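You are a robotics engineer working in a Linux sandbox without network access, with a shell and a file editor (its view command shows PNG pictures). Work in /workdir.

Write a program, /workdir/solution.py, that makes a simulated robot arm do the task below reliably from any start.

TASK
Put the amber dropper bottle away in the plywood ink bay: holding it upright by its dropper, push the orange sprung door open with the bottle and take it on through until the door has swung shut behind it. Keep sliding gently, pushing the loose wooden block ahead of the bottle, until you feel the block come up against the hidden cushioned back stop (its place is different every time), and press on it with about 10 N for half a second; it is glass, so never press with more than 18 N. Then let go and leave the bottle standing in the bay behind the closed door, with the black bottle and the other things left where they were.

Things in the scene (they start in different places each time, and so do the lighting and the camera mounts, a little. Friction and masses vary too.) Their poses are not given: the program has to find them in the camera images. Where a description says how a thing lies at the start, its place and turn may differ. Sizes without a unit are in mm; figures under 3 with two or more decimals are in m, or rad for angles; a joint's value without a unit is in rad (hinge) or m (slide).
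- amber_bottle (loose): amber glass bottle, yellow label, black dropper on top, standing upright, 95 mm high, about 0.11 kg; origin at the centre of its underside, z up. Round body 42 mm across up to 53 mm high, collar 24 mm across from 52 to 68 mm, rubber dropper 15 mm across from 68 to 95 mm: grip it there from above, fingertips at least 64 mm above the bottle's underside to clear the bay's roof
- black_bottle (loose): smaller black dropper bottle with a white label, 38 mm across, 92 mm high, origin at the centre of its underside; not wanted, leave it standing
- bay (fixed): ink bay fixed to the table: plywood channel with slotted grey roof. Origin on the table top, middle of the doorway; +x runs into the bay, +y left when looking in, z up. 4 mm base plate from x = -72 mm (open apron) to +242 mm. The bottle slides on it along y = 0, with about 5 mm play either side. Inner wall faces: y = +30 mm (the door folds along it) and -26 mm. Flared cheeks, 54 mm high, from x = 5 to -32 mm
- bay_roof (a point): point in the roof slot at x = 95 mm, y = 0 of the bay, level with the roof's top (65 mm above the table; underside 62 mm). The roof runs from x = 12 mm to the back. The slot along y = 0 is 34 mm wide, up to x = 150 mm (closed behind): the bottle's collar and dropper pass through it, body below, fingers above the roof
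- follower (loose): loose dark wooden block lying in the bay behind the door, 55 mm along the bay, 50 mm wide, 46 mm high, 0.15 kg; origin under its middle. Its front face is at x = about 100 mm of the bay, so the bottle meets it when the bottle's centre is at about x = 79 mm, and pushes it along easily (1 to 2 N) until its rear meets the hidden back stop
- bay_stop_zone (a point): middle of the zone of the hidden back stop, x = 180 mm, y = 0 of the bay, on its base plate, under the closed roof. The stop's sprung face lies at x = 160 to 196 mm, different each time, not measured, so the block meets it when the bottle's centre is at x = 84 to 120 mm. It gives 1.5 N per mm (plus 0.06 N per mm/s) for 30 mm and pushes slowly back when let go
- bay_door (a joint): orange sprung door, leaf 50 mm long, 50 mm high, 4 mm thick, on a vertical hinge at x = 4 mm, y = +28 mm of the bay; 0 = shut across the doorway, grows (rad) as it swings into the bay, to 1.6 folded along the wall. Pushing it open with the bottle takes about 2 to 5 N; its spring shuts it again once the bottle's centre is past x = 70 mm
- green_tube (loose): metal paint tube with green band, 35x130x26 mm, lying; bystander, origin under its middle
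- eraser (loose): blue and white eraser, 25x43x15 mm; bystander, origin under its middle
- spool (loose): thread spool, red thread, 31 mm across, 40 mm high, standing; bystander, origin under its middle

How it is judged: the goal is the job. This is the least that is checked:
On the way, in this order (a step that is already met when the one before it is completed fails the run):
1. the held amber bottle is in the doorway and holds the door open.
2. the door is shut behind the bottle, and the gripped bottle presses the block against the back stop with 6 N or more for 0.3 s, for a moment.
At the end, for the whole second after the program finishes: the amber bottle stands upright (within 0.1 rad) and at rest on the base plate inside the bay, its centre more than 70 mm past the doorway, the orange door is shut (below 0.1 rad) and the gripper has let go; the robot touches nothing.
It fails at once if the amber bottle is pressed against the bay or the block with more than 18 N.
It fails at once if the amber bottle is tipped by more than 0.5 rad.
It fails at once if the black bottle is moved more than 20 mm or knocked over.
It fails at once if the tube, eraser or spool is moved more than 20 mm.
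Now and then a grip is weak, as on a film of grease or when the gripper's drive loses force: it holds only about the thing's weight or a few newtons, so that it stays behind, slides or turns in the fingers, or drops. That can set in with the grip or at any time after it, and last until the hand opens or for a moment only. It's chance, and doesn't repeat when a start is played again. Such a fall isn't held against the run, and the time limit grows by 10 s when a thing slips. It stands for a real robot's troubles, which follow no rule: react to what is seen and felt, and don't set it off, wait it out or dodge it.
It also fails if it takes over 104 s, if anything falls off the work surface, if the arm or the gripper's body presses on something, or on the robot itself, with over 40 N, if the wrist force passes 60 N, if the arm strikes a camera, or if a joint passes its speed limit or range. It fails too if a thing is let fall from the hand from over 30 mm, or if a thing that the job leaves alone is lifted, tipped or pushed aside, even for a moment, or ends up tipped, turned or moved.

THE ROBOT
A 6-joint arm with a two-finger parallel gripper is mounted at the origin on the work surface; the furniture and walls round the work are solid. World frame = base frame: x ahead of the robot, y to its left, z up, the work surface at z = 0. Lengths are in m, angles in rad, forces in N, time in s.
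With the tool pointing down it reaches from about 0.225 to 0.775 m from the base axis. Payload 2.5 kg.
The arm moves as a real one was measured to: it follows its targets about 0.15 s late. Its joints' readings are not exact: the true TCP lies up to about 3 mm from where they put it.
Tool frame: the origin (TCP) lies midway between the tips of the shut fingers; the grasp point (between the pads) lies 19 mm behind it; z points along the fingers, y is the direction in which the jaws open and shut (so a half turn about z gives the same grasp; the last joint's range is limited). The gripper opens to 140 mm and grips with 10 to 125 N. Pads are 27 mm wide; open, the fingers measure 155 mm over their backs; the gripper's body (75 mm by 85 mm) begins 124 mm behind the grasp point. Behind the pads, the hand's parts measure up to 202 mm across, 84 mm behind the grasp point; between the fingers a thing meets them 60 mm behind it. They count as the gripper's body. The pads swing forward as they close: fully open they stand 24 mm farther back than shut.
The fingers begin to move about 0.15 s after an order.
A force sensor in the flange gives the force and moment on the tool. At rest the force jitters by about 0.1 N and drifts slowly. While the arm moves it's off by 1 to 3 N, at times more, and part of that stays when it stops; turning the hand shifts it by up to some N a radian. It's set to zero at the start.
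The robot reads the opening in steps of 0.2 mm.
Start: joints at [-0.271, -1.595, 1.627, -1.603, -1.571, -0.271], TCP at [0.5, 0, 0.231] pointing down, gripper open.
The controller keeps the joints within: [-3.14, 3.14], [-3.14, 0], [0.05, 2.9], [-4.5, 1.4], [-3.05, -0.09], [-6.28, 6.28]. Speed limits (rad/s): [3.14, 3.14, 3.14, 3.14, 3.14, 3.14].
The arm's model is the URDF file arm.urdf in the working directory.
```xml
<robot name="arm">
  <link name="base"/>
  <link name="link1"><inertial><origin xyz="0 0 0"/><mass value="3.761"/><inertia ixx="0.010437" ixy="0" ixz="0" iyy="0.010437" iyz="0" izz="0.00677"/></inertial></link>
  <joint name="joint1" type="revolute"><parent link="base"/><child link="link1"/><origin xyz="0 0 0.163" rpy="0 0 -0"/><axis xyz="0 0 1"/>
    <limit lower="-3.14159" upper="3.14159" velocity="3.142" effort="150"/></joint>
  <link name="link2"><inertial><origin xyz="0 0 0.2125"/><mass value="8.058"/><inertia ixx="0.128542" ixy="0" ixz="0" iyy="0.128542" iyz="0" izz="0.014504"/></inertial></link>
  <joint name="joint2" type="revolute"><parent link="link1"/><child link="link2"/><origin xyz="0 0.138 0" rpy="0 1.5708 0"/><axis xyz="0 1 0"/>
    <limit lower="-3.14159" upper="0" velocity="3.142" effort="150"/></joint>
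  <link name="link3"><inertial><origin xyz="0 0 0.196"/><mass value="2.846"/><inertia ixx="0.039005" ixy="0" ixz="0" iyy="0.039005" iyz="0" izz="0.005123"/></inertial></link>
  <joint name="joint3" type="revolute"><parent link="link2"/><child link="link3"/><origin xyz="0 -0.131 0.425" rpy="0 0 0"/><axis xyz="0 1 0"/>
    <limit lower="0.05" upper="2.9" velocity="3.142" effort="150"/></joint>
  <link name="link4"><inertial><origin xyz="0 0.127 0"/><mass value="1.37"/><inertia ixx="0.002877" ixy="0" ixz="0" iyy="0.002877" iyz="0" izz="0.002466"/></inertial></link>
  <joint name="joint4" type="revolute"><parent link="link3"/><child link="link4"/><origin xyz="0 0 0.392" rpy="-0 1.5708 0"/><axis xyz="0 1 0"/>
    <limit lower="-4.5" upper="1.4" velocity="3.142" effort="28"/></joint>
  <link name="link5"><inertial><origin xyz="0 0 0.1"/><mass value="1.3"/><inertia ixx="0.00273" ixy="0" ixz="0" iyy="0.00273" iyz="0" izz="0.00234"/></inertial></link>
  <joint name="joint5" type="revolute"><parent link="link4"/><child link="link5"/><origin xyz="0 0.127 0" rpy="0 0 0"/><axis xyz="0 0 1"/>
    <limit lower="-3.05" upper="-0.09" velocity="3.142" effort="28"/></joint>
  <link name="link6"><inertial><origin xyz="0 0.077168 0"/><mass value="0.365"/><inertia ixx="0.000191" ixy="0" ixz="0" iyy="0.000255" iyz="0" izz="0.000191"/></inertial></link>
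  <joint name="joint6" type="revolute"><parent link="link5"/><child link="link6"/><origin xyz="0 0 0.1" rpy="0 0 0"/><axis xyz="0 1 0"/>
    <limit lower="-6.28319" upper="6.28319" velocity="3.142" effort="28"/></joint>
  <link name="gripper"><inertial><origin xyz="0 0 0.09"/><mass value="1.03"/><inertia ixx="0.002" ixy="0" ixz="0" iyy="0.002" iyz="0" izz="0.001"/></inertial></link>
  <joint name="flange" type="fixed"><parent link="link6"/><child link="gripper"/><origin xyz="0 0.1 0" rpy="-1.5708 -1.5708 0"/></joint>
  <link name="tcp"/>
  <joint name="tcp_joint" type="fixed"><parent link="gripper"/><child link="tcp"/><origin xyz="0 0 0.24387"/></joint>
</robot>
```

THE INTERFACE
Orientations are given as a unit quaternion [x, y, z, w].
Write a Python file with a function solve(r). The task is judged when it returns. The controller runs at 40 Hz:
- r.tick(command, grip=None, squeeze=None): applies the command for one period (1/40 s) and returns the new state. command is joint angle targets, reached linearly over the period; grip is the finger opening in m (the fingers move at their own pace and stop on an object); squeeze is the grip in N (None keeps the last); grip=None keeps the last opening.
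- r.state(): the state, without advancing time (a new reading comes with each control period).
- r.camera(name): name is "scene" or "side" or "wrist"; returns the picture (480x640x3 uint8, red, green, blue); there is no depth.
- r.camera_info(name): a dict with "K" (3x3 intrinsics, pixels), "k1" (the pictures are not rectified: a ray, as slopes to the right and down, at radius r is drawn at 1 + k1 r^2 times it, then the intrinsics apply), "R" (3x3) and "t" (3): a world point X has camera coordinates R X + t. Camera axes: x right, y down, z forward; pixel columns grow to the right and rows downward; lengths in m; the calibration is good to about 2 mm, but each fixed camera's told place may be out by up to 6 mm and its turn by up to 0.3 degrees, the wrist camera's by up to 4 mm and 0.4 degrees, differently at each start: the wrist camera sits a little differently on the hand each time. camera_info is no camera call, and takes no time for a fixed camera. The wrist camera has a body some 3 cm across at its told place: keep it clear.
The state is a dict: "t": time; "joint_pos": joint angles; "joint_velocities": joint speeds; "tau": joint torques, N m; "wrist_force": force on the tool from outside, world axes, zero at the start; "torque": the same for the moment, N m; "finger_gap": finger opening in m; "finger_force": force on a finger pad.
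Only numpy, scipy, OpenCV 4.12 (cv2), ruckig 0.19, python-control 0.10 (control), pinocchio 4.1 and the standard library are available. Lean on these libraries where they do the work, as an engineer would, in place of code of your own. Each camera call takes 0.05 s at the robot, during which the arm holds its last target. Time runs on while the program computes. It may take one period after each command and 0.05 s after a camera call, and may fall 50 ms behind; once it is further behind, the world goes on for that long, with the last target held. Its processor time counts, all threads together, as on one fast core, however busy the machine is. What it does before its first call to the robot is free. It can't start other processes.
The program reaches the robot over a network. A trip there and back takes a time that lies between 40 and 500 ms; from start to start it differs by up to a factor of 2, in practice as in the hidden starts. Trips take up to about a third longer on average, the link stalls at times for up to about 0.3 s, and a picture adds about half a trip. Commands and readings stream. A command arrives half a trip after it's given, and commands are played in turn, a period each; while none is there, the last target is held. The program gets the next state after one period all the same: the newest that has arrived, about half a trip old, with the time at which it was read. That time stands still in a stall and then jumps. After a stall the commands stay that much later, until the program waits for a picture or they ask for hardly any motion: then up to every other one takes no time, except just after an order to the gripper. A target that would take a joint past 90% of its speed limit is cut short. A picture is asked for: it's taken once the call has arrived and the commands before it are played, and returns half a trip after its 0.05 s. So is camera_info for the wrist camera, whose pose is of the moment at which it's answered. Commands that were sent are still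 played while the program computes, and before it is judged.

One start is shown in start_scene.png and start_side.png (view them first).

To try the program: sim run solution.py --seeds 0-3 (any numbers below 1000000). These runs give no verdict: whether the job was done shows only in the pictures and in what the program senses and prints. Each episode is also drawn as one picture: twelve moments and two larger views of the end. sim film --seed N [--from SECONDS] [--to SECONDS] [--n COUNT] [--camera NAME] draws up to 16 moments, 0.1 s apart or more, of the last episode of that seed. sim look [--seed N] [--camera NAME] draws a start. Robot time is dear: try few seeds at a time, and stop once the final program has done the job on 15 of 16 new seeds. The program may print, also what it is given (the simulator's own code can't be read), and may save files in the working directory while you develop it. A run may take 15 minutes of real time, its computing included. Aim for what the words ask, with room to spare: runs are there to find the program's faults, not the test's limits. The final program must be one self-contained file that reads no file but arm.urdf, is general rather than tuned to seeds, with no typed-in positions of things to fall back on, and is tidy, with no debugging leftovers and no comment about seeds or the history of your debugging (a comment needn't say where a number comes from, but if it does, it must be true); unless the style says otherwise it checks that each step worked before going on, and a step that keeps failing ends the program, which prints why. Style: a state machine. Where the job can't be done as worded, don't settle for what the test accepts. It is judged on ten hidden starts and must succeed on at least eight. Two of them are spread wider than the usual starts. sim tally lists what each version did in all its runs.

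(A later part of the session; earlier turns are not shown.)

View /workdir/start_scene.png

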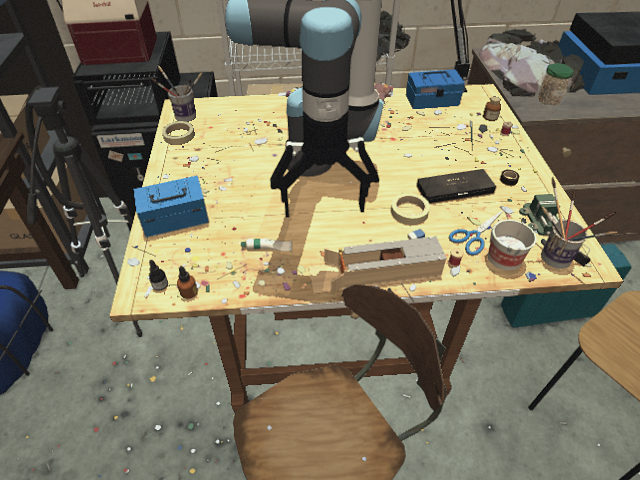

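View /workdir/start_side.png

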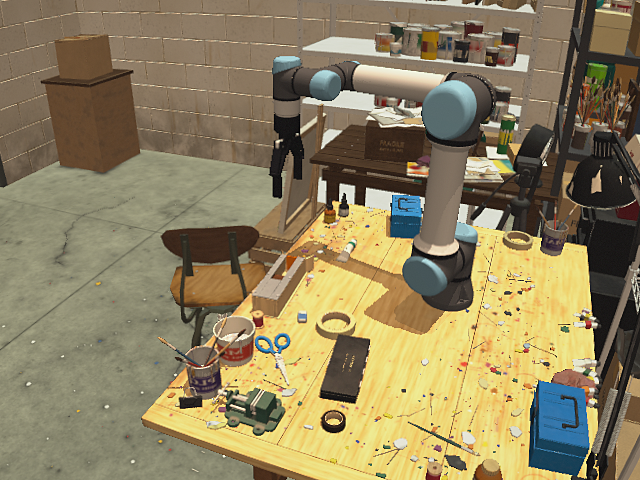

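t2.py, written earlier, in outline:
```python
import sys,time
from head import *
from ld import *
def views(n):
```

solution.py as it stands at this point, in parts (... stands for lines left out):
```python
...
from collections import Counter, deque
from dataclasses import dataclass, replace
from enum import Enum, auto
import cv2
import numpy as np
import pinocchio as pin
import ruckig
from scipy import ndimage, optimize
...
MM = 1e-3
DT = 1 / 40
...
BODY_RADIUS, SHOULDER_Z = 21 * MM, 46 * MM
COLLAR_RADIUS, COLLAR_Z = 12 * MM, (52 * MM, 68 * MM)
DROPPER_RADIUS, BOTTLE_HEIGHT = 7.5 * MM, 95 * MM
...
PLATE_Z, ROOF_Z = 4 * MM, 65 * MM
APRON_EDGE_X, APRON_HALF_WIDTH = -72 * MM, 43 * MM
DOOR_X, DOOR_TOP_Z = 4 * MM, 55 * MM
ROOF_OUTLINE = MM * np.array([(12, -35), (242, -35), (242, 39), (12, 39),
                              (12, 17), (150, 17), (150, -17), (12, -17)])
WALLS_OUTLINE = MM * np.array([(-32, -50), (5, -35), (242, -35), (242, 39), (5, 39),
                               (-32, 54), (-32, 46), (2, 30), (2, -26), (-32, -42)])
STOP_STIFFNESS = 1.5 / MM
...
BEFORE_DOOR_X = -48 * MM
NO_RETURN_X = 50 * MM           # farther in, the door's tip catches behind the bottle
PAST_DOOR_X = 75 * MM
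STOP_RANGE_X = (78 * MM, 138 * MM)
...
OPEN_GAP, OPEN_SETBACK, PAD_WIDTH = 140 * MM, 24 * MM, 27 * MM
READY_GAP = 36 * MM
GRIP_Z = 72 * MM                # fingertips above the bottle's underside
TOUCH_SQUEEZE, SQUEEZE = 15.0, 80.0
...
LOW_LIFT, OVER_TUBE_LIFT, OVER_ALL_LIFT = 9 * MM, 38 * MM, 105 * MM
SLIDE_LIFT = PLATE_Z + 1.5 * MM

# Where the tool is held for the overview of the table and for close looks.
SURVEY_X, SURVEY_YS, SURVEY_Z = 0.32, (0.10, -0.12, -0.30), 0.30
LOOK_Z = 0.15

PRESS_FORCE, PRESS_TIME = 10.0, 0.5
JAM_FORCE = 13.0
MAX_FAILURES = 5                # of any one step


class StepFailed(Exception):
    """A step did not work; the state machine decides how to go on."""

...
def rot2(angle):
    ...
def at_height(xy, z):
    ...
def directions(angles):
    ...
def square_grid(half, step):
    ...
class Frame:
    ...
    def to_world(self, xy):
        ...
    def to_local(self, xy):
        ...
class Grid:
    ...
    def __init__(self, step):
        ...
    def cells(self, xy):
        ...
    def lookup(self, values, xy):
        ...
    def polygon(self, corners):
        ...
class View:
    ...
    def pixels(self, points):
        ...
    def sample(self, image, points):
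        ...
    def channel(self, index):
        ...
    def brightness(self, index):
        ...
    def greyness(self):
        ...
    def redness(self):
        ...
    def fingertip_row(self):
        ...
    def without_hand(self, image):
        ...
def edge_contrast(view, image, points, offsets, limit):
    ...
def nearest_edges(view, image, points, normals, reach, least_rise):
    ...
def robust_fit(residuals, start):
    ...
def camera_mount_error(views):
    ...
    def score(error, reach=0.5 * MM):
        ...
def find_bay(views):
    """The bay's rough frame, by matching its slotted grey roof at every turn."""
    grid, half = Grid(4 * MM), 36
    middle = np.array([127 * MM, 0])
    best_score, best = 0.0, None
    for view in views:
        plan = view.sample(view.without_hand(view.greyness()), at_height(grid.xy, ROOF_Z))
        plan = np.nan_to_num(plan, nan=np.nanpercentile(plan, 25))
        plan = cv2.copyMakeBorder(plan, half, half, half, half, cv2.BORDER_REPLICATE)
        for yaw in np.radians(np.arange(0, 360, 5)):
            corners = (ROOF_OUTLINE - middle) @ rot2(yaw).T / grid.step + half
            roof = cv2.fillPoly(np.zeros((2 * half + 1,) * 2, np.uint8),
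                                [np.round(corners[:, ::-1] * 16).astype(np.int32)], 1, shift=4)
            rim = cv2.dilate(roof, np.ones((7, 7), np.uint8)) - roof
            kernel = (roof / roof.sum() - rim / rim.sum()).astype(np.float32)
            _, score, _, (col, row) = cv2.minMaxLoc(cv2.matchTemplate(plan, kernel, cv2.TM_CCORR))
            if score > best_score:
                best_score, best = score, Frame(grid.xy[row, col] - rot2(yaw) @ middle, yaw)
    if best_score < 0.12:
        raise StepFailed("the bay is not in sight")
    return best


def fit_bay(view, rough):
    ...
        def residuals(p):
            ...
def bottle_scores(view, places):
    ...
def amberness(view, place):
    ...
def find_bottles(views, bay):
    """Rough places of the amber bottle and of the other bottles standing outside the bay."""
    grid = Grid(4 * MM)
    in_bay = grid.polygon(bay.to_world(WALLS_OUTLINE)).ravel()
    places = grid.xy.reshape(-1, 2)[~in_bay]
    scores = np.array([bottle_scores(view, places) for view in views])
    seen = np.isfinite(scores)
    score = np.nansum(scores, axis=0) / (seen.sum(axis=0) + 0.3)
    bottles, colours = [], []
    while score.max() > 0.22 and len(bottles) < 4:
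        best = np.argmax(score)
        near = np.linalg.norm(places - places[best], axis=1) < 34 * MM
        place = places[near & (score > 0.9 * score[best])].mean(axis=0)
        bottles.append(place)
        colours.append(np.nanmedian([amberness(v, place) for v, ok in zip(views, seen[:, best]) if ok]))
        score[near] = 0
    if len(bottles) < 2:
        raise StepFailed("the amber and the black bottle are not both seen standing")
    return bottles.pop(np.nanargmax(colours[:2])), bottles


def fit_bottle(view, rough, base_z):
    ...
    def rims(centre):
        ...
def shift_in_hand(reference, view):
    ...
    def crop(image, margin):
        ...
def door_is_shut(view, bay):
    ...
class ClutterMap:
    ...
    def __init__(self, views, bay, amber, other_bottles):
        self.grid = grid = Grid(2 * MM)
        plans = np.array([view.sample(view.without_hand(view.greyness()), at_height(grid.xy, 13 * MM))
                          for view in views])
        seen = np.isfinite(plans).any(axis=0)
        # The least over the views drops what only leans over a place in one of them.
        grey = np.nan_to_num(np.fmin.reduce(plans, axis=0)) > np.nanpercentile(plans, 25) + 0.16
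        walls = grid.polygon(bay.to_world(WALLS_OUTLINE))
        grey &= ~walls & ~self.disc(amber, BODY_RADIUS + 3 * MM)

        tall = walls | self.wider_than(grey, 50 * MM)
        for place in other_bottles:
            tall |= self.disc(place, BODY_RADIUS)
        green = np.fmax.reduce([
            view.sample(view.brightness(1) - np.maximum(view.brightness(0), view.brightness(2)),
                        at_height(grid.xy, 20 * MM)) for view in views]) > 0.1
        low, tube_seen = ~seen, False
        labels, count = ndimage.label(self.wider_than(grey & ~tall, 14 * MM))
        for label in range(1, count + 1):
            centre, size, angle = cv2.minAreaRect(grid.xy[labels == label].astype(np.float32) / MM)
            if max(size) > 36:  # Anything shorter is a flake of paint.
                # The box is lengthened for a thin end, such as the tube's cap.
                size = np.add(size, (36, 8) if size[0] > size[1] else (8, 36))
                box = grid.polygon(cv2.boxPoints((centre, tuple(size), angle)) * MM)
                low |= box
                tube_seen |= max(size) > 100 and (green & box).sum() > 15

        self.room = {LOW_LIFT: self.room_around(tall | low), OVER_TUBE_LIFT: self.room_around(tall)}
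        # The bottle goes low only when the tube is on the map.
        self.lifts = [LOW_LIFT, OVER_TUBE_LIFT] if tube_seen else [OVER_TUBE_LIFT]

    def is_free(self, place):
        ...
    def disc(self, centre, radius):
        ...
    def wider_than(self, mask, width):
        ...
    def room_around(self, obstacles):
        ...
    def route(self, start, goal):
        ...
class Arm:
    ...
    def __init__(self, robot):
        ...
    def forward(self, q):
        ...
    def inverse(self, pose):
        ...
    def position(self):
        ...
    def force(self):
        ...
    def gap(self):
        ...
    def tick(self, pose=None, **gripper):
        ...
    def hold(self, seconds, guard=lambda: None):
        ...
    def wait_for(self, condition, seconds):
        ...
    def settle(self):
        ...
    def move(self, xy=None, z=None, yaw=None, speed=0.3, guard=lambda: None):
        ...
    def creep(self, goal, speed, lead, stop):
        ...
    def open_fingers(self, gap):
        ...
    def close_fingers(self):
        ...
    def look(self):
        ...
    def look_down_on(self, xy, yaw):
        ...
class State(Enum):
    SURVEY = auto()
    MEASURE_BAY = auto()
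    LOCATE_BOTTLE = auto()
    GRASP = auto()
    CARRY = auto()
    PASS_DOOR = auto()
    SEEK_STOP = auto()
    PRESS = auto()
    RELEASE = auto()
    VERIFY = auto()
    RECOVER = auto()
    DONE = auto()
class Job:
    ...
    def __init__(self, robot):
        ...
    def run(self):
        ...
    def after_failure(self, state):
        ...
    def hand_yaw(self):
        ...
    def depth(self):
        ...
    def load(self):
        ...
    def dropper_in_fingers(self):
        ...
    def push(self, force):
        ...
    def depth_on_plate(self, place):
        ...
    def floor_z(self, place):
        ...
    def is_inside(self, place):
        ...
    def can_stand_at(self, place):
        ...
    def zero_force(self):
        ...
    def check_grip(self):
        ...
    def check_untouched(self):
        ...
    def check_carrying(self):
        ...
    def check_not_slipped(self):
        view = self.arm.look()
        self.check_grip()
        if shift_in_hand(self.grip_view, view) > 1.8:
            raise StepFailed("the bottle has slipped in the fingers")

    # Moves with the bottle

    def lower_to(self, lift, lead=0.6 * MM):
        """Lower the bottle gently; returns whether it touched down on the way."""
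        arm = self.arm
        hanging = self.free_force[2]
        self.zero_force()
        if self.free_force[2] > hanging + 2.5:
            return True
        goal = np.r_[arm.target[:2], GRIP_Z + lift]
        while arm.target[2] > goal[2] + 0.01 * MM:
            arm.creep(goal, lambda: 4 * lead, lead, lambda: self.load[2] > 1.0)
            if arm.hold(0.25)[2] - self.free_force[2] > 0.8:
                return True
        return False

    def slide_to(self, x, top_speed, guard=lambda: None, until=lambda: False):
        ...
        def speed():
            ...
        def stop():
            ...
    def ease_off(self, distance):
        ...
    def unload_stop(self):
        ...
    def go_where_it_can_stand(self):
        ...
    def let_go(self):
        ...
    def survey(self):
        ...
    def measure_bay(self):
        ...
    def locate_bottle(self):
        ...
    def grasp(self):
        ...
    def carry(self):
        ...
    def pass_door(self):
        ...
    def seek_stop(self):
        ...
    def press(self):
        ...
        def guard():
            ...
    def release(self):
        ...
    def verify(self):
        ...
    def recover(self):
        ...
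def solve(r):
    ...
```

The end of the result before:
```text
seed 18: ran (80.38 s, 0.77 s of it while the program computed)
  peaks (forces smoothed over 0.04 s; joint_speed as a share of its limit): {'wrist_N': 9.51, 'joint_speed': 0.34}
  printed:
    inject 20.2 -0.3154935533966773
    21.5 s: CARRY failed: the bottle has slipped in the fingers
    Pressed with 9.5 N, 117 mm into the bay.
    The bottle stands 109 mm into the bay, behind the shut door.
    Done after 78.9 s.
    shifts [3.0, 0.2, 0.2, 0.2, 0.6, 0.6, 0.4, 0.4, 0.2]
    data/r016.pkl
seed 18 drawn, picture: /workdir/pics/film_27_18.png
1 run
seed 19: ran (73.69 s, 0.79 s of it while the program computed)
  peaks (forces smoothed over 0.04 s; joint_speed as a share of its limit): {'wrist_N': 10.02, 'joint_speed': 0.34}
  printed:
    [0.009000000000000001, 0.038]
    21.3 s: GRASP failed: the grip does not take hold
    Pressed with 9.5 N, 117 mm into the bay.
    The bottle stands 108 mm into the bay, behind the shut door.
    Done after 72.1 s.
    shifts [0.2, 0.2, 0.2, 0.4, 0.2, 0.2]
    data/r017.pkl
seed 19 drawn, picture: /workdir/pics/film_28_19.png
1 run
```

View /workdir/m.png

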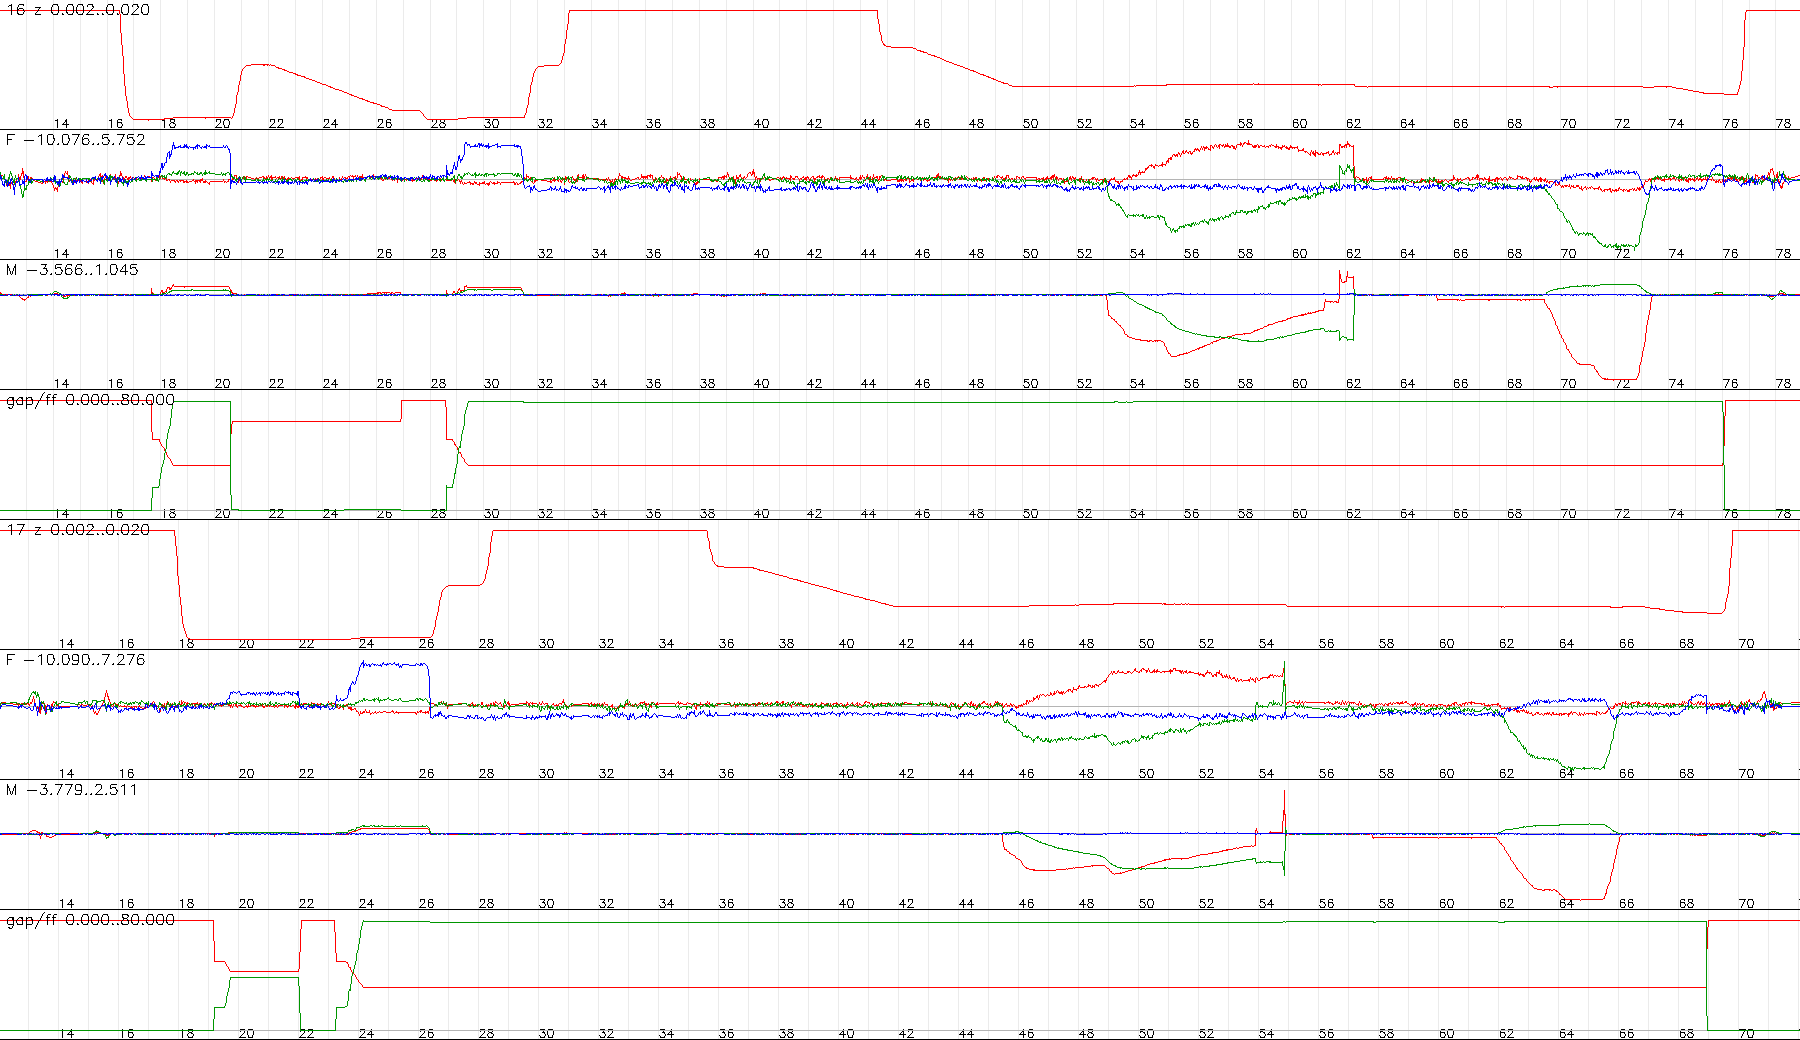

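```bash
cd /workdir; sed -i 's/shift_in_hand(self.grip_view, view) > 1.8/shift_in_hand(self.grip_view, view) > MAX_SLIP_PIXELS/; s/^JAM_FORCE = 13.0/JAM_FORCE = 13.0\nMAX_SLIP_PIXELS = 1.5/' solution.py; sed 's/^        bottles.append(place)/        bottles.append(place); print("   score %.2f"%score[best],end="")/; s/^    if len(bottles) < 2:/    print(np.round(colours,2),"next %.2f"%score.max())\n    if len(bottles) < 2:/; s/^    if best_score < 0.12:/    print("bay %.2f"%best_score,end="")\n    if best_score < 0.12:/' solution.py > head.py; python3 -c "
from t2 import *
out=[]
for n in list(range(2,18)):
    V=views(n); bay=find_bay(V[:3]); a,o=find_bottles(V[:3],bay); b=fit_bay(V[4],bay); print('   ',n,(fit_bottle(V[5],a,0)-a)*1e3,end=' '); out.append(draw(V,b,a,o)[:,:470])
cv2.imwrite('m.png',np.vstack([np.hstack(out[i:i+4]) for i in range(0,16,4)]))
"
```

View /workdir/m.png

```text
bay 0.26   score 0.40   score 0.32   score 0.24[ 0.18  0.01 -0.06] next 0.18
    2 [ 0.9098 -1.6435] route 0.009000000000000001 [array([ 0.4394, -0.2162]), array([ 0.454 , -0.1951])] 0.09969711303710938
bay 0.34   score 0.42   score 0.33   score 0.25   score 0.23[ 0.46  0.03 -0.   -0.07] next 0.19
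    3 [2.7181 0.5675] route 0.009000000000000001 [array([0.4439, 0.0055])] 0.09857058525085449
bay 0.30   score 0.43   score 0.36   score 0.24[0.44 0.03 0.01] next 0.15
    4 [ 3.1742 -2.5311] route 0.009000000000000001 [array([ 0.3591, -0.3705]), array([ 0.4335, -0.1903])] 0.07977628707885742
bay 0.29   score 0.43   score 0.40   score 0.26[ 0.36  0.01 -0.05] next 0.15
    5 [ 1.433 -0.753] route 0.009000000000000001 [array([ 0.4543, -0.1136])] 0.0832827091217041
bay 0.25   score 0.43   score 0.37   score 0.27[ 0.46  0.   -0.02] next 0.16
    6 [ 0.4199 -3.0836] route 0.009000000000000001 [array([ 0.4373, -0.1336])] 0.08299922943115234
bay 0.31   score 0.42   score 0.38   score 0.26[ 0.48  0.02 -0.01] next 0.16
    7 [ 2.0024 -2.2133] route 0.009000000000000001 [array([ 0.4324, -0.212 ])] 0.0897223949432373
bay 0.28   score 0.40   score 0.36   score 0.23[0.24 0.01 0.  ] next 0.16
    8 [-0.0301  0.3325] route 0.009000000000000001 [array([ 0.4611, -0.0623])] 0.0863645076751709
bay 0.30   score 0.42   score 0.39   score 0.25[ 0.45  0.03 -0.  ] next 0.16
    9 [ 0.3969 -3.852 ] route 0.009000000000000001 [array([ 0.3928, -0.2712]), array([ 0.4459, -0.0672])] 0.07886648178100586
bay 0.35   score 0.43   score 0.39   score 0.24[0.45 0.05 0.25] next 0.18
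    10 [2.418  1.4091] route 0.009000000000000001 [array([ 0.4525, -0.1222])] 0.08268594741821289
bay 0.28   score 0.43   score 0.37   score 0.25[ 0.43  0.04 -0.01] next 0.15
    11 [ 2.5484 -3.948 ] route 0.009000000000000001 [array([ 0.461 , -0.0424])] 0.08376049995422363
bay 0.30   score 0.41   score 0.39   score 0.23[0.02 0.27 0.01] next 0.15
    12 [-0.8435  0.5521] route 0.009000000000000001 [array([ 0.4532, -0.0552])] 0.08733987808227539
bay 0.29   score 0.43   score 0.37   score 0.23[ 0.3   0.01 -0.04] next 0.14
    13 [ 2.8902 -3.0046] route 0.009000000000000001 [array([0.4366, 0.0145])] 0.09096264839172363
bay 0.28   score 0.40   score 0.40   score 0.28[ 0.02  0.23 -0.  ] next 0.16
    14 [ 2.5613 -1.8734] route 0.009000000000000001 [array([ 0.4568, -0.0664])] 0.0852348804473877
bay 0.29   score 0.42   score 0.34   score 0.27[ 0.46  0.03 -0.03] next 0.18
    15 [2.5919 0.9861] route 0.009000000000000001 [array([ 0.4503, -0.0789])] 0.08731389045715332
bay 0.29   score 0.42   score 0.37   score 0.24[ 0.44  0.06 -0.  ] next 0.17
    16 [1.1853 0.5378] route 0.038 [array([ 0.4582, -0.011 ])] 0.08835577964782715
bay 0.28   score 0.40   score 0.37   score 0.26[ 0.4   0.07 -0.05] next 0.17
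    17 [-0.5558  0.2296] route 0.009000000000000001 [array([ 0.44  , -0.0137])] 0.08770608901977539
```

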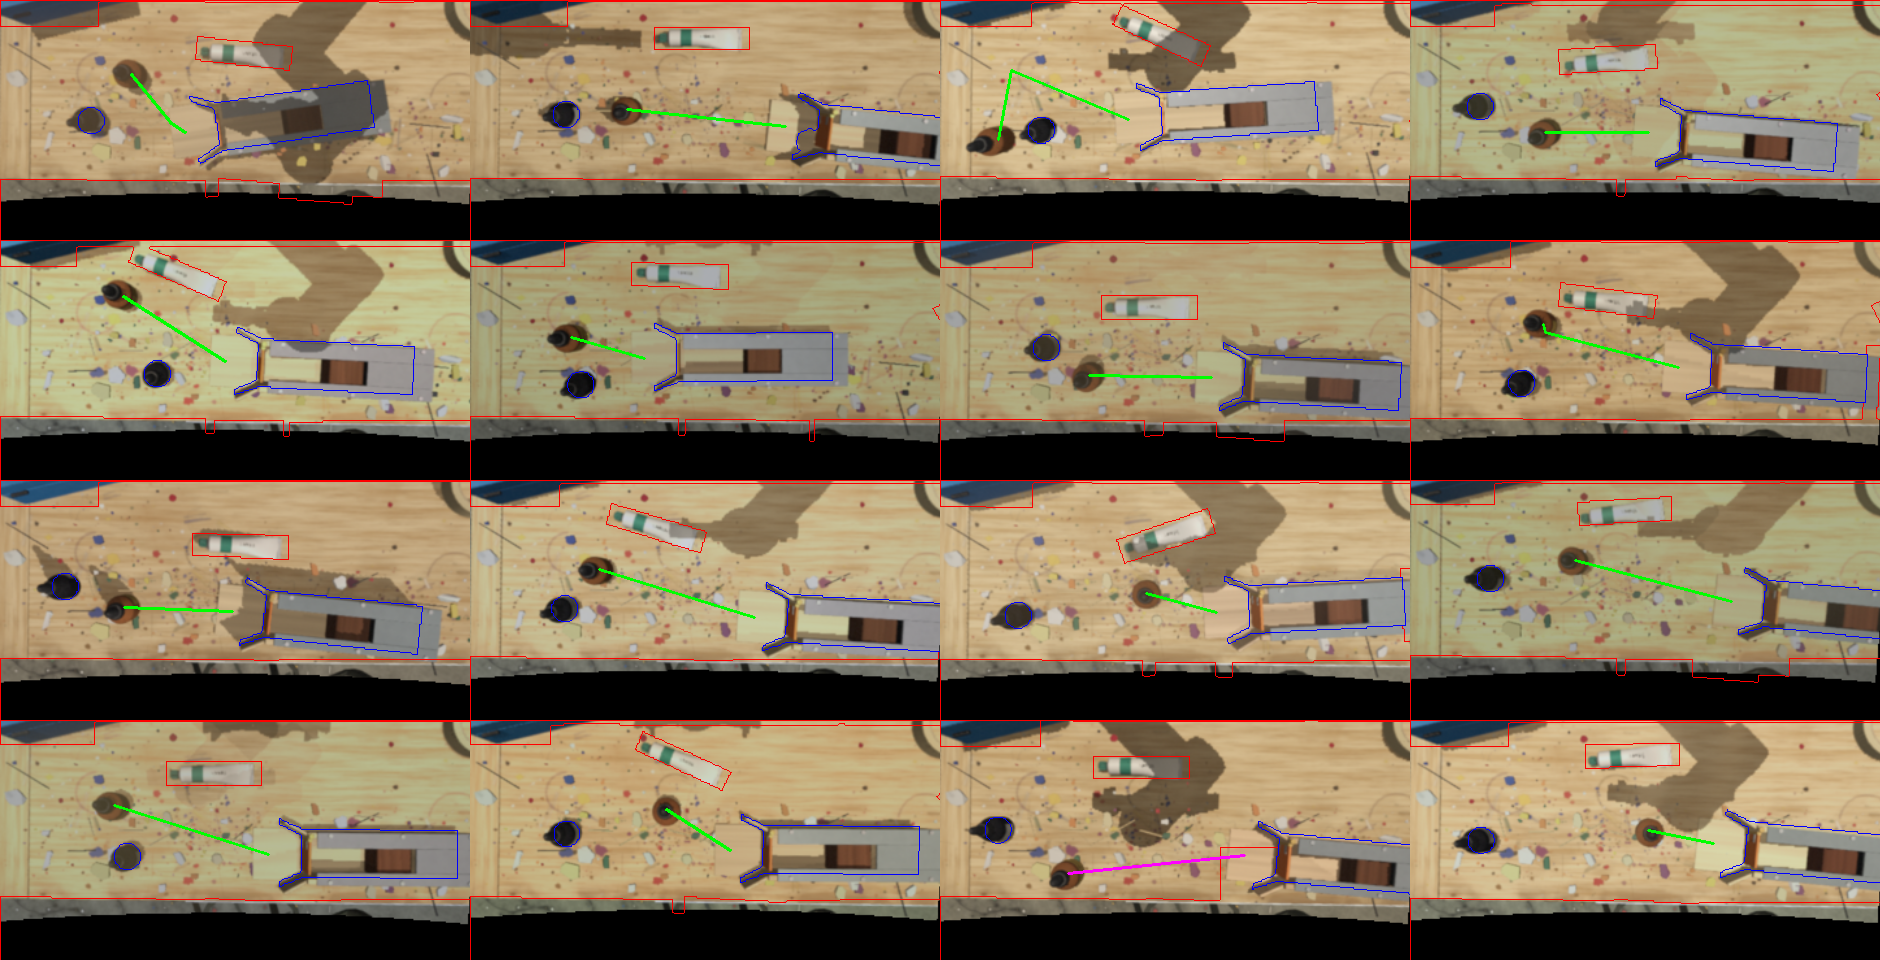

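```bash
cd /workdir; python3 - <<'E'
s=open('solution.py').read()
def rep(a,b):
    global s
    assert s.count(a)==1,a
    s=s.replace(a,b)
rep('''    in_bay = grid.polygon(bay.to_world(WALLS_OUTLINE)).ravel()
    places = grid.xy.reshape(-1, 2)[~in_bay]
''','''    at_bay = ndimage.binary_dilation(grid.polygon(bay.to_world(WALLS_OUTLINE)), iterations=4)
    places = grid.xy[~at_bay]
''')
rep("bottles, colours = [], []","bottles, amber_scores = [], []")
rep('''        colours.append(np.nanmedian([amberness(v, place) for v, ok in zip(views, seen[:, best]) if ok]))
''','''        colour = np.nanmedian([amberness(view, place) for view, ok in zip(views, seen[:, best]) if ok])
        amber_scores.append(colour * (score[best] - 0.2))
''')
rep("np.nanargmax(colours[:2])","np.nanargmax(amber_scores)")
rep('''            centre, size, angle = cv2.minAreaRect(grid.xy[labels == label].astype(np.float32) / MM)
            if max(size) > 36:  # Anything shorter is a flake of paint.
''','''            blob = labels == label
            centre, size, angle = cv2.minAreaRect(grid.xy[blob].astype(np.float32) / MM)
            if max(size) > 200:  # Longer than any loose thing: furniture, or the floor.
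                low |= blob
            elif max(size) > 36:  # Anything shorter is a flake of paint.
''')
rep('''    def lower_to(self, lift, lead=0.6 * MM):''','''    def lower_to(self, lift, lead=0.6 * MM):''')
open('solution.py','w').write(s)
E
cp solution.py head.py; python3 -c "
from t2 import *
for n in list(range(2,18)):
    V=views(n); bay=find_bay(V[:3]); a,o=find_bottles(V[:3],bay); b=fit_bay(V[4],bay); print(n,(fit_bottle(V[5],a,0)-a)*1e3,len(o),end=' '); draw(V,b,a,o)
" | cut -c1-60; cat solution.py | sed -n '1,70p;330,420p;520,900p'; awk 'length>105' solution.py
```

```text
2 [ 0.9098 -1.6435] 2 route 0.009000000000000001 [array([ 0.
3 [2.7181 0.5675] 2 route 0.009000000000000001 [array([0.443
4 [ 3.1742 -2.5311] 2 route 0.009000000000000001 [array([ 0.
5 [ 1.433 -0.753] 2 route 0.009000000000000001 [array([ 0.45
6 [ 0.4199 -3.0836] 2 route 0.009000000000000001 [array([ 0.
7 [ 2.0024 -2.2133] 2 route 0.009000000000000001 [array([ 0.
8 [-0.0301  0.3325] 2 route 0.009000000000000001 [array([ 0.
9 [ 0.3969 -3.852 ] 2 route 0.009000000000000001 [array([ 0.
10 [2.418  1.4091] 2 route 0.009000000000000001 [array([ 0.4
11 [ 2.5484 -3.948 ] 2 route 0.009000000000000001 [array([ 0
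12 [-0.8435  0.5521] 2 route 0.009000000000000001 [array([ 0
13 [ 2.8902 -3.0046] 2 route 0.009000000000000001 [array([0.
14 [ 2.5613 -1.8734] 2 route 0.009000000000000001 [array([ 0
15 [2.5919 0.9861] 2 route 0.009000000000000001 [array([ 0.4
16 [1.1853 0.5378] 2 route 0.009000000000000001 [array([ 0.4
17 [-0.5558  0.2296] 2 route 0.009000000000000001 [array([ 0
"""Put the amber dropper bottle away in the ink bay.

The wrist camera finds the bay and the bottles. The bottle is held by its dropper with
the jaws in line with the bay, so that the push is borne by a pad and not by friction.
The back stop is found by feel. The job is the state machine in class Job.
"""
from collections import Counter, deque
from dataclasses import dataclass, replace
from enum import Enum, auto

import cv2
import numpy as np
import pinocchio as pin
import ruckig
from scipy import ndimage, optimize

cv2.setNumThreads(1)

MM = 1e-3
DT = 1 / 40

# The amber bottle; heights are above its underside.
BODY_RADIUS, SHOULDER_Z = 21 * MM, 46 * MM
COLLAR_RADIUS, COLLAR_Z = 12 * MM, (52 * MM, 68 * MM)
DROPPER_RADIUS, BOTTLE_HEIGHT = 7.5 * MM, 95 * MM

# The bay, in its own frame.
PLATE_Z, ROOF_Z = 4 * MM, 65 * MM
APRON_EDGE_X, APRON_HALF_WIDTH = -72 * MM, 43 * MM
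DOOR_X, DOOR_TOP_Z = 4 * MM, 55 * MM
ROOF_OUTLINE = MM * np.array([(12, -35), (242, -35), (242, 39), (12, 39),
                              (12, 17), (150, 17), (150, -17), (12, -17)])
WALLS_OUTLINE = MM * np.array([(-32, -50), (5, -35), (242, -35), (242, 39), (5, 39),
                               (-32, 54), (-32, 46), (2, 30), (2, -26), (-32, -42)])
STOP_STIFFNESS = 1.5 / MM

# Stations of the bottle's centre along the bay.
BEFORE_DOOR_X = -48 * MM
NO_RETURN_X = 50 * MM           # farther in, the door's tip catches behind the bottle
PAST_DOOR_X = 75 * MM
STOP_RANGE_X = (78 * MM, 138 * MM)

# The hand.
OPEN_GAP, OPEN_SETBACK, PAD_WIDTH = 140 * MM, 24 * MM, 27 * MM
READY_GAP = 36 * MM
GRIP_Z = 72 * MM                # fingertips above the bottle's underside
TOUCH_SQUEEZE, SQUEEZE = 15.0, 80.0

# Heights of the carried bottle's underside.
LOW_LIFT, OVER_TUBE_LIFT, OVER_ALL_LIFT = 9 * MM, 38 * MM, 105 * MM
SLIDE_LIFT = PLATE_Z + 1.5 * MM

# Where the tool is held for the overview of the table and for close looks.
SURVEY_X, SURVEY_YS, SURVEY_Z = 0.32, (0.10, -0.12, -0.30), 0.30
LOOK_Z = 0.15

PRESS_FORCE, PRESS_TIME = 10.0, 0.5
JAM_FORCE = 13.0
MAX_SLIP_PIXELS = 1.5
MAX_FAILURES = 5                # of any one step


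class StepFailed(Exception):
    """A step did not work; the state machine decides how to go on."""


# ---------------------------------------------------------------------------- geometry

def rot2(angle):
    c, s = np.cos(angle), np.sin(angle)
    rim = np.repeat([0, 1], 48)  # 0: the ring's inner rim, 1: its outer rim
    radii = np.array([COLLAR_RADIUS, BODY_RADIUS]) - 1 * MM
    heights = base_z + np.array([np.mean(COLLAR_Z), SHOULDER_Z])[rim]
    into_glass = at_height((1 - 2 * rim)[:, None] * outward, 0)

    def rims(centre):
        return at_height(centre[..., None, :] + radii[rim, None] * outward, heights)

    guesses = rough + square_grid(24 * MM, 1.5 * MM)
    place = guesses[np.argmax(edge_contrast(view, image, rims(guesses), 2 * MM * into_glass, 0.2))]
    edges, found = nearest_edges(view, image, rims(place), into_glass, 3 * MM, 0.025)
    edges, rim = edges[found, :2], rim[found]
    if len(edges) >= 40:
        p, agreeing = robust_fit(lambda p: np.linalg.norm(edges - p[:2], axis=1) - p[2:][rim],
                                 np.r_[place, radii])
        inner, outer = np.bincount(rim[agreeing], minlength=2)
        if inner >= 24 and outer >= 12 and np.abs(p[2:] - radii).max() < 2 * MM:
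            return p[:2]
    raise StepFailed("the amber bottle is not seen standing where it should be")


def shift_in_hand(reference, view):
    """How many pixels the held bottle has moved since the reference view."""
    zoom, search = 4, 8
    rim = (BODY_RADIUS + 0.5 * MM) * directions(np.linspace(0, 2 * np.pi, 32))
    rim = rim + reference.tool.translation[:2]
    base_z = reference.tool.translation[2] - GRIP_Z
    outline = reference.pixels(np.vstack([at_height(rim, base_z), at_height(rim, base_z + SHOULDER_Z)]))
    mask = cv2.fillConvexPoly(np.zeros(view.rgb.shape[:2], np.uint8),
                              cv2.convexHull(np.round(outline).astype(np.int32)), 1)
    mask[reference.fingertip_row() - 2:] = 0
    x, y, w, h = cv2.boundingRect(mask)

    def crop(image, margin):
        part = image[y - margin:y + h + margin, x - margin:x + w + margin]
        return cv2.resize(part, None, fx=zoom, fy=zoom)

    # Colours beyond the bottle's own range belong to paint on the table behind it.
    before, after = reference.redness(), view.redness()
    low, high = map(float, np.percentile(before[mask > 0], (15, 70)))
    match = cv2.matchTemplate(crop(after.clip(low, high), search), crop(before.clip(low, high), 0),
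                              cv2.TM_CCOEFF_NORMED, mask=crop(mask, 0))
    _, likeness, _, peak = cv2.minMaxLoc(np.nan_to_num(match))
    return np.linalg.norm(np.array(peak) / zoom - search) if likeness > 0.5 else np.inf


def door_is_shut(view, bay):
    """Whether the orange top edge of the door lies across the doorway."""
    image = view.redness()
    xs, ys = np.arange(-16, 11) * MM, np.arange(-18, 5, 2) * MM
    points = bay.to_world(np.stack(np.meshgrid(xs, ys, indexing="ij"), axis=-1))
    profile = np.median(np.nan_to_num(view.sample(image, at_height(points, DOOR_TOP_Z))), axis=1)
    at_door = np.abs(xs - DOOR_X) < 5 * MM
    return profile[at_door].max() - np.median(profile[xs < -6 * MM]) > 0.08


# ---------------------------------------------------------------------- route planning

class ClutterMap:
    """Where the carried bottle has room, for each height at which it may be carried."""

    def __init__(self, views, bay, amber, other_bottles):
        self.grid = grid = Grid(2 * MM)
        plans = np.array([view.sample(view.without_hand(view.greyness()), at_height(grid.xy, 13 * MM))
                          for view in views])
        seen = np.isfinite(plans).any(axis=0)
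        # The least over the views drops what only leans over a place in one of them.
        grey = np.nan_to_num(np.fmin.reduce(plans, axis=0)) > np.nanpercentile(plans, 25) + 0.16
        walls = grid.polygon(bay.to_world(WALLS_OUTLINE))
        grey &= ~walls & ~self.disc(amber, BODY_RADIUS + 3 * MM)

        tall = walls | self.wider_than(grey, 50 * MM)
        for place in other_bottles:
            tall |= self.disc(place, BODY_RADIUS)
        green = np.fmax.reduce([
            view.sample(view.brightness(1) - np.maximum(view.brightness(0), view.brightness(2)),
                        at_height(grid.xy, 20 * MM)) for view in views]) > 0.1
        low, tube_seen = ~seen, False
        labels, count = ndimage.label(self.wider_than(grey & ~tall, 14 * MM))
        for label in range(1, count + 1):
            blob = labels == label
            centre, size, angle = cv2.minAreaRect(grid.xy[blob].astype(np.float32) / MM)
            if max(size) > 200:  # Longer than any loose thing: furniture, or the floor.
                low |= blob
            elif max(size) > 36:  # Anything shorter is a flake of paint.
                # The box is lengthened for a thin end, such as the tube's cap.
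                size = np.add(size, (36, 8) if size[0] > size[1] else (8, 36))
                box = grid.polygon(cv2.boxPoints((centre, tuple(size), angle)) * MM)
                low |= box
                tube_seen |= max(size) > 100 and (green & box).sum() > 15

    def wait_for(self, condition, seconds):
        for _ in range(round(seconds / DT)):
            self.tick()
            if condition():
                return True
        return False

    def settle(self):
        self.wait_for(lambda: np.linalg.norm(self.position - self.target[:3]) < 0.3 * MM
                      and np.abs(self.state["joint_velocities"]).max() < 0.006, 1.2)

    def move(self, xy=None, z=None, yaw=None, speed=0.3, guard=lambda: None):
        """A smooth straight move; what is not given is kept."""
        start, goal = self.target, self.target.copy()
        for index, value in ((slice(0, 2), xy), (2, z), (3, yaw)):
            if value is not None:
                goal[index] = value
        length = max(np.linalg.norm((goal - start)[:3]), 0.25 * abs(goal[3] - start[3]))
        if length < 0.01 * MM:
            return
        plan, path = ruckig.InputParameter(1), ruckig.Trajectory(1)
        plan.target_position = [length]
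        plan.max_velocity, plan.max_acceleration, plan.max_jerk = [speed], [4 * speed], [25 * speed]
        ruckig.Ruckig(1).calculate(plan, path)
        for t in np.arange(DT, path.duration + DT, DT):
            self.tick(start + (goal - start) * path.at_time(min(t, path.duration))[0][0] / length)
            guard()

    def creep(self, goal, speed, lead, stop):
        """Feel the way to a point until stop() is true; returns whether it was.

        The target never runs more than `lead` ahead of the last position heard of, which
        bounds the force on contact however late the readings are.
        """
        start, origin = self.target, self.position
        length = np.linalg.norm(goal - start[:3])
        along = (goal - start[:3]) / max(length, 1e-9)
        sent = 0.0
        for _ in range(round(40 / DT)):
            if sent >= length:
                return self.wait_for(stop, 0.5)
            done = (self.position - origin) @ along
            sent = max(sent, min(sent + speed() * DT, done + lead, length))
            self.tick(start + np.r_[sent * along, 0])
            if stop():
                return True
        raise StepFailed("the arm makes no headway")

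    def open_fingers(self, gap):
        self.tick(grip=gap)
        if not self.wait_for(lambda: abs(self.gap - gap) < 2 * MM, 3.0):
            raise StepFailed("the fingers do not open")

    def close_fingers(self):
        """Touch, then tighten by degrees: the pads swing forward, and a jolt would go into the glass."""
        for squeezes in ([TOUCH_SQUEEZE], np.linspace(TOUCH_SQUEEZE, SQUEEZE, 24)):
            for squeeze in squeezes:
                self.tick(grip=0.0, squeeze=squeeze)
            if not self.wait_for(lambda: self.state["finger_force"] > 0.85 * squeezes[-1], 1.5):
                raise StepFailed("the grip does not take hold")

    def look(self):
        self.settle()
        rgb = self.robot.camera("wrist")
        self.tick()
        tool = self.forward(self.state["joint_pos"])
        return View(rgb, np.array(self.lens["K"]), self.lens["k1"], tool * self.mount, tool)

    def look_down_on(self, xy, yaw):
        offset = pin.rpy.rpyToMatrix(np.pi, 0, yaw) @ self.mount.translation
        self.move(xy - offset[:2], LOOK_Z, yaw)
        return self.look()


# ------------------------------------------------------------------- the state machine

class State(Enum):
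    SURVEY = auto()
    MEASURE_BAY = auto()
    LOCATE_BOTTLE = auto()
    GRASP = auto()
    CARRY = auto()
    PASS_DOOR = auto()
    SEEK_STOP = auto()
    PRESS = auto()
    RELEASE = auto()
    VERIFY = auto()
    RECOVER = auto()
    DONE = auto()


class Job:
    """Each state is the method of the same name: it returns the next state or raises StepFailed."""

    def __init__(self, robot):
        self.arm = Arm(robot)
        self.failures = Counter()
        self.bay = None
        self.clutter = None
        self.bottle = None              # where it was last known to stand
        self.trail = []                 # the places it has been carried through since
        self.grip_gap = None            # the opening and the view just after gripping
        self.grip_view = None
        self.free_force = np.zeros(3)   # the force reading with nothing touched

    def run(self):
        state = State.SURVEY
        while state is not State.DONE:
            try:
                state = getattr(self, state.name.lower())()
            except StepFailed as failure:
                self.failures[state] += 1
                print(f"{self.arm.state['t']:.1f} s: {state.name} failed: {failure}")
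                if self.failures[state] >= MAX_FAILURES:
                    print(f"Giving up: {state.name} keeps failing.")
                    return
                state = self.after_failure(state)
        print(f"Done after {self.arm.state['t']:.1f} s.")

    def after_failure(self, state):
        if state in (State.SURVEY, State.MEASURE_BAY):
            return State.SURVEY
        if state is State.LOCATE_BOTTLE:
            return State.LOCATE_BOTTLE if self.is_inside(self.bottle) else State.SURVEY
        if state is State.VERIFY:
            return State.VERIFY
        return State.RECOVER

    # What is known and felt

    @property
    def hand_yaw(self):
        """The turn of the hand, nearest to none, that puts the jaws in line with the bay."""
        return self.bay.yaw % np.pi - np.pi / 2

    @property
    def depth(self):
        """How far along the bay the hand is."""
        return self.bay.to_local(self.arm.position[:2])[0]

    @property
    def load(self):
        return self.arm.force - self.free_force

    @property
    def dropper_in_fingers(self):
        return 0.5 * DROPPER_RADIUS < self.arm.gap < 2.6 * DROPPER_RADIUS

    def push(self, force):
        """The part of a force reading that resists going into the bay."""
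        return (self.free_force - force)[:2] @ directions(self.bay.yaw)

    def depth_on_plate(self, place):
        """How far a place lies within the base plate's edge; negative off the plate."""
        x, y = self.bay.to_local(place)
        return min(x - APRON_EDGE_X, APRON_HALF_WIDTH - abs(y), ROOF_OUTLINE[:, 0].max() - x)

    def floor_z(self, place):
        return PLATE_Z if self.depth_on_plate(place) > 0 else 0.0

    def is_inside(self, place):
        return self.depth_on_plate(place) > 0 and self.bay.to_local(place)[0] > NO_RETURN_X

    def can_stand_at(self, place):
        on_plate = self.depth_on_plate(place)
        return on_plate > BODY_RADIUS or (on_plate < -BODY_RADIUS and self.clutter.is_free(place))

    def zero_force(self):
        self.arm.settle()
        self.free_force = self.arm.hold(0.25)

    def check_grip(self):
        if abs(self.arm.gap - self.grip_gap) > 1.5 * MM or self.arm.state["finger_force"] < SQUEEZE / 2:
            raise StepFailed("the grip has given way")

    def check_untouched(self):
        if np.linalg.norm(self.load) > 6:
            raise StepFailed("something is in the way")

    def check_carrying(self):
        self.check_grip()
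        self.check_untouched()

    def check_not_slipped(self):
        view = self.arm.look()
        self.check_grip()
        if shift_in_hand(self.grip_view, view) > MAX_SLIP_PIXELS:
            raise StepFailed("the bottle has slipped in the fingers")

    # Moves with the bottle

    def lower_to(self, lift, lead=0.6 * MM):
        """Lower the bottle gently; returns whether it touched down on the way."""
        arm = self.arm
        hanging = self.free_force[2]
        self.zero_force()
        if self.free_force[2] > hanging + 2.5:
            return True
        goal = np.r_[arm.target[:2], GRIP_Z + lift]
        while arm.target[2] > goal[2] + 0.01 * MM:
            arm.creep(goal, lambda: 4 * lead, lead, lambda: self.load[2] > 1.0)
            if arm.hold(0.25)[2] - self.free_force[2] > 0.8:
                return True
        return False

    def slide_to(self, x, top_speed, guard=lambda: None, until=lambda: False):
        """Slide along the bay, the slower the more it resists; returns whether until() came true."""
        arm = self.arm

        def speed():
            return top_speed * max(1 - abs(self.push(arm.force)) / PRESS_FORCE, 0.3)

        def stop():
            if np.linalg.norm(self.load) > JAM_FORCE:
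                self.ease_off(np.sign(x - self.depth) * 3 * MM)
                raise StepFailed("the bottle jams in the bay")
            guard()
            return until()

        goal = np.r_[self.bay.to_world((x, 0)), arm.target[2]]
        return arm.creep(goal, speed, 0.5 * top_speed + 1.5 * MM, stop)

    def ease_off(self, distance):
        """Draw back along the bay from where the hand is."""
        x, y = self.depth - distance, self.bay.to_local(self.arm.target[:2])[1]
        self.arm.move(self.bay.to_world((x, y)), speed=25 * MM)

    def unload_stop(self):
        """Draw back until the stop no longer pushes, staying clear of the door."""
        relaxed = max(self.push(self.arm.force), 0) / STOP_STIFFNESS + 2 * MM
        self.ease_off(np.clip(self.depth - PAST_DOOR_X, 0, relaxed))

    def go_where_it_can_stand(self):
        """Take the bottle clear of the stop, the door, the apron's edge and the clutter."""
        arm = self.arm
        place = arm.target[:2]
        if self.is_inside(place) and self.depth > PAST_DOOR_X - 2 * MM:
            self.unload_stop()
        elif self.is_inside(place):
            self.slide_to(PAST_DOOR_X, 10 * MM)
        elif self.depth_on_plate(place) > 0 and self.depth > BEFORE_DOOR_X + 5 * MM:
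            self.slide_to(BEFORE_DOOR_X, 20 * MM)
        else:
            while self.trail and not self.can_stand_at(arm.target[:2]):
                arm.move(self.trail.pop(), speed=0.05)

    def let_go(self):
        arm = self.arm
        self.bottle = arm.target[:2].copy()
        arm.open_fingers(READY_GAP)
        arm.move(z=max(LOOK_Z, arm.target[2]), speed=0.1)

    # States

    def survey(self):
        arm = self.arm
        arm.tick(grip=OPEN_GAP)
        arm.move(z=max(LOOK_Z, arm.target[2]))
        views = []
        for y in SURVEY_YS:
            # A repeated survey looks from other places.
            arm.move((SURVEY_X + 15 * MM * self.failures.total(), y), SURVEY_Z, 0.0, speed=0.35)
            views.append(arm.look())
        arm.mount.translation += camera_mount_error(views)
        views = [replace(view, camera=view.tool * arm.mount) for view in views]
        self.bay = find_bay(views)
        self.bottle, others = find_bottles(views, self.bay)
        self.clutter = ClutterMap(views, self.bay, self.bottle, others)
        return State.MEASURE_BAY

    def measure_bay(self):
        """Measure the bay's axis from straight above each end of the slide.

        The bottle is measured the same way with the hand turned the same, so that what is
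        left of the camera's error cancels.
        """
        self.arm.tick(grip=READY_GAP)
        bay, axis = self.bay, []
        for x in (130 * MM, 0.0):
            bay = fit_bay(self.arm.look_down_on(bay.to_world((x, 0)), self.hand_yaw), bay)
            axis.append(bay.to_world((x, 0)))
        dx, dy = axis[0] - axis[1]
        if abs(np.hypot(dx, dy) - 130 * MM) > 4 * MM:
            raise StepFailed("the two views of the bay disagree")
        self.bay = Frame(axis[1], np.arctan2(dy, dx))
        return State.LOCATE_BOTTLE

    def locate_bottle(self):
        for _ in range(3):
            aim = self.bottle
            self.bottle = fit_bottle(self.arm.look_down_on(aim, self.hand_yaw), aim, self.floor_z(aim))
            if np.linalg.norm(self.bottle - aim) < 8 * MM:
                return State.GRASP
        raise StepFailed("the bottle does not stand still")

    def grasp(self):
        arm = self.arm
        self.trail = [self.bottle]
        arm.move(self.bottle)
        self.zero_force()
        arm.move(z=self.floor_z(self.bottle) + GRIP_Z, speed=0.07, guard=self.check_untouched)
        self.zero_force()
        arm.close_fingers()
        arm.hold(0.2)
        self.grip_gap = arm.gap
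        if not self.dropper_in_fingers:
            raise StepFailed("the dropper is not between the fingers")
        if self.is_inside(self.bottle):
            arm.move(z=GRIP_Z + SLIDE_LIFT, speed=0.01, guard=self.check_grip)
            arm.move(self.bay.to_world((self.depth, 0)), speed=0.01, guard=self.check_carrying)
            return State.SEEK_STOP
        self.grip_view = arm.look()
        return State.CARRY

    def carry(self):
        """Carry the bottle to the apron, as low as the clutter allows, with looks on the way."""
        arm = self.arm
        goal = self.bay.to_world((BEFORE_DOOR_X, 0))
        if self.depth_on_plate(self.bottle) > 0:
            lift, waypoints = LOW_LIFT, [goal]
        else:
            lift, waypoints = self.clutter.route(self.bottle, goal)
        for z in sorted({LOW_LIFT, lift}):
            arm.move(z=GRIP_Z + z, speed=0.05, guard=self.check_grip)
            self.check_not_slipped()
        self.free_force = arm.force
        for waypoint in waypoints:
            leg = waypoint - arm.target[:2]
            length = np.linalg.norm(leg)
            stops = [waypoint - leg * left / length for left in np.arange(0.06, length - 0.02, 0.09)]
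            for stop in stops[::-1] + [waypoint]:
                arm.move(stop, speed=0.04 if stop is goal else 0.06, guard=self.check_carrying)
                self.trail.append(stop)
                self.check_not_slipped()
        if lift > LOW_LIFT:
            arm.move(z=GRIP_Z + LOW_LIFT + 3 * MM, speed=0.05, guard=self.check_carrying)
            self.check_not_slipped()
        if self.lower_to(SLIDE_LIFT):
            raise StepFailed("the bottle hangs too low in the fingers")
        self.check_not_slipped()
        return State.PASS_DOOR

    def pass_door(self):
        self.zero_force()
        for x in (PAST_DOOR_X, PAST_DOOR_X + 5 * MM):
            self.slide_to(x, 15 * MM, self.check_grip)
            if door_is_shut(self.arm.look(), self.bay):
                return State.SEEK_STOP
        raise StepFailed("the door has not shut behind the bottle")

    def seek_stop(self):
        self.zero_force()
        if not self.slide_to(STOP_RANGE_X[1], 7 * MM, self.check_grip,
                             until=lambda: self.push(self.arm.force) > 5.0):
            raise StepFailed("no back stop is felt")
        return State.PRESS

    def press(self):
        """Close in on the force in steps sized by the stop's stiffness, then hold it."""
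        arm = self.arm

        def guard():
            self.check_grip()
            if np.linalg.norm(self.load) > PRESS_FORCE + 4:
                raise StepFailed("the force is too high")

        for _ in range(12):
            arm.hold(0.45, guard)
            force = self.push(arm.hold(0.2, guard))
            if abs(force - PRESS_FORCE) < 0.8:
                force = self.push(arm.hold(PRESS_TIME, guard))
                if abs(force - PRESS_FORCE) < 1.5 and self.depth > STOP_RANGE_X[0]:
                    print(f"Pressed with {force:.1f} N, {self.depth / MM:.0f} mm into the bay.")
                    return State.RELEASE
            if self.depth > STOP_RANGE_X[1]:
                break
            step = np.clip((PRESS_FORCE - force) / STOP_STIFFNESS, -3 * MM, 3 * MM)
            arm.move(arm.target[:2] + step * directions(self.bay.yaw), speed=12 * MM, guard=guard)
        raise StepFailed("the force against the back stop does not settle")

    def release(self):
```

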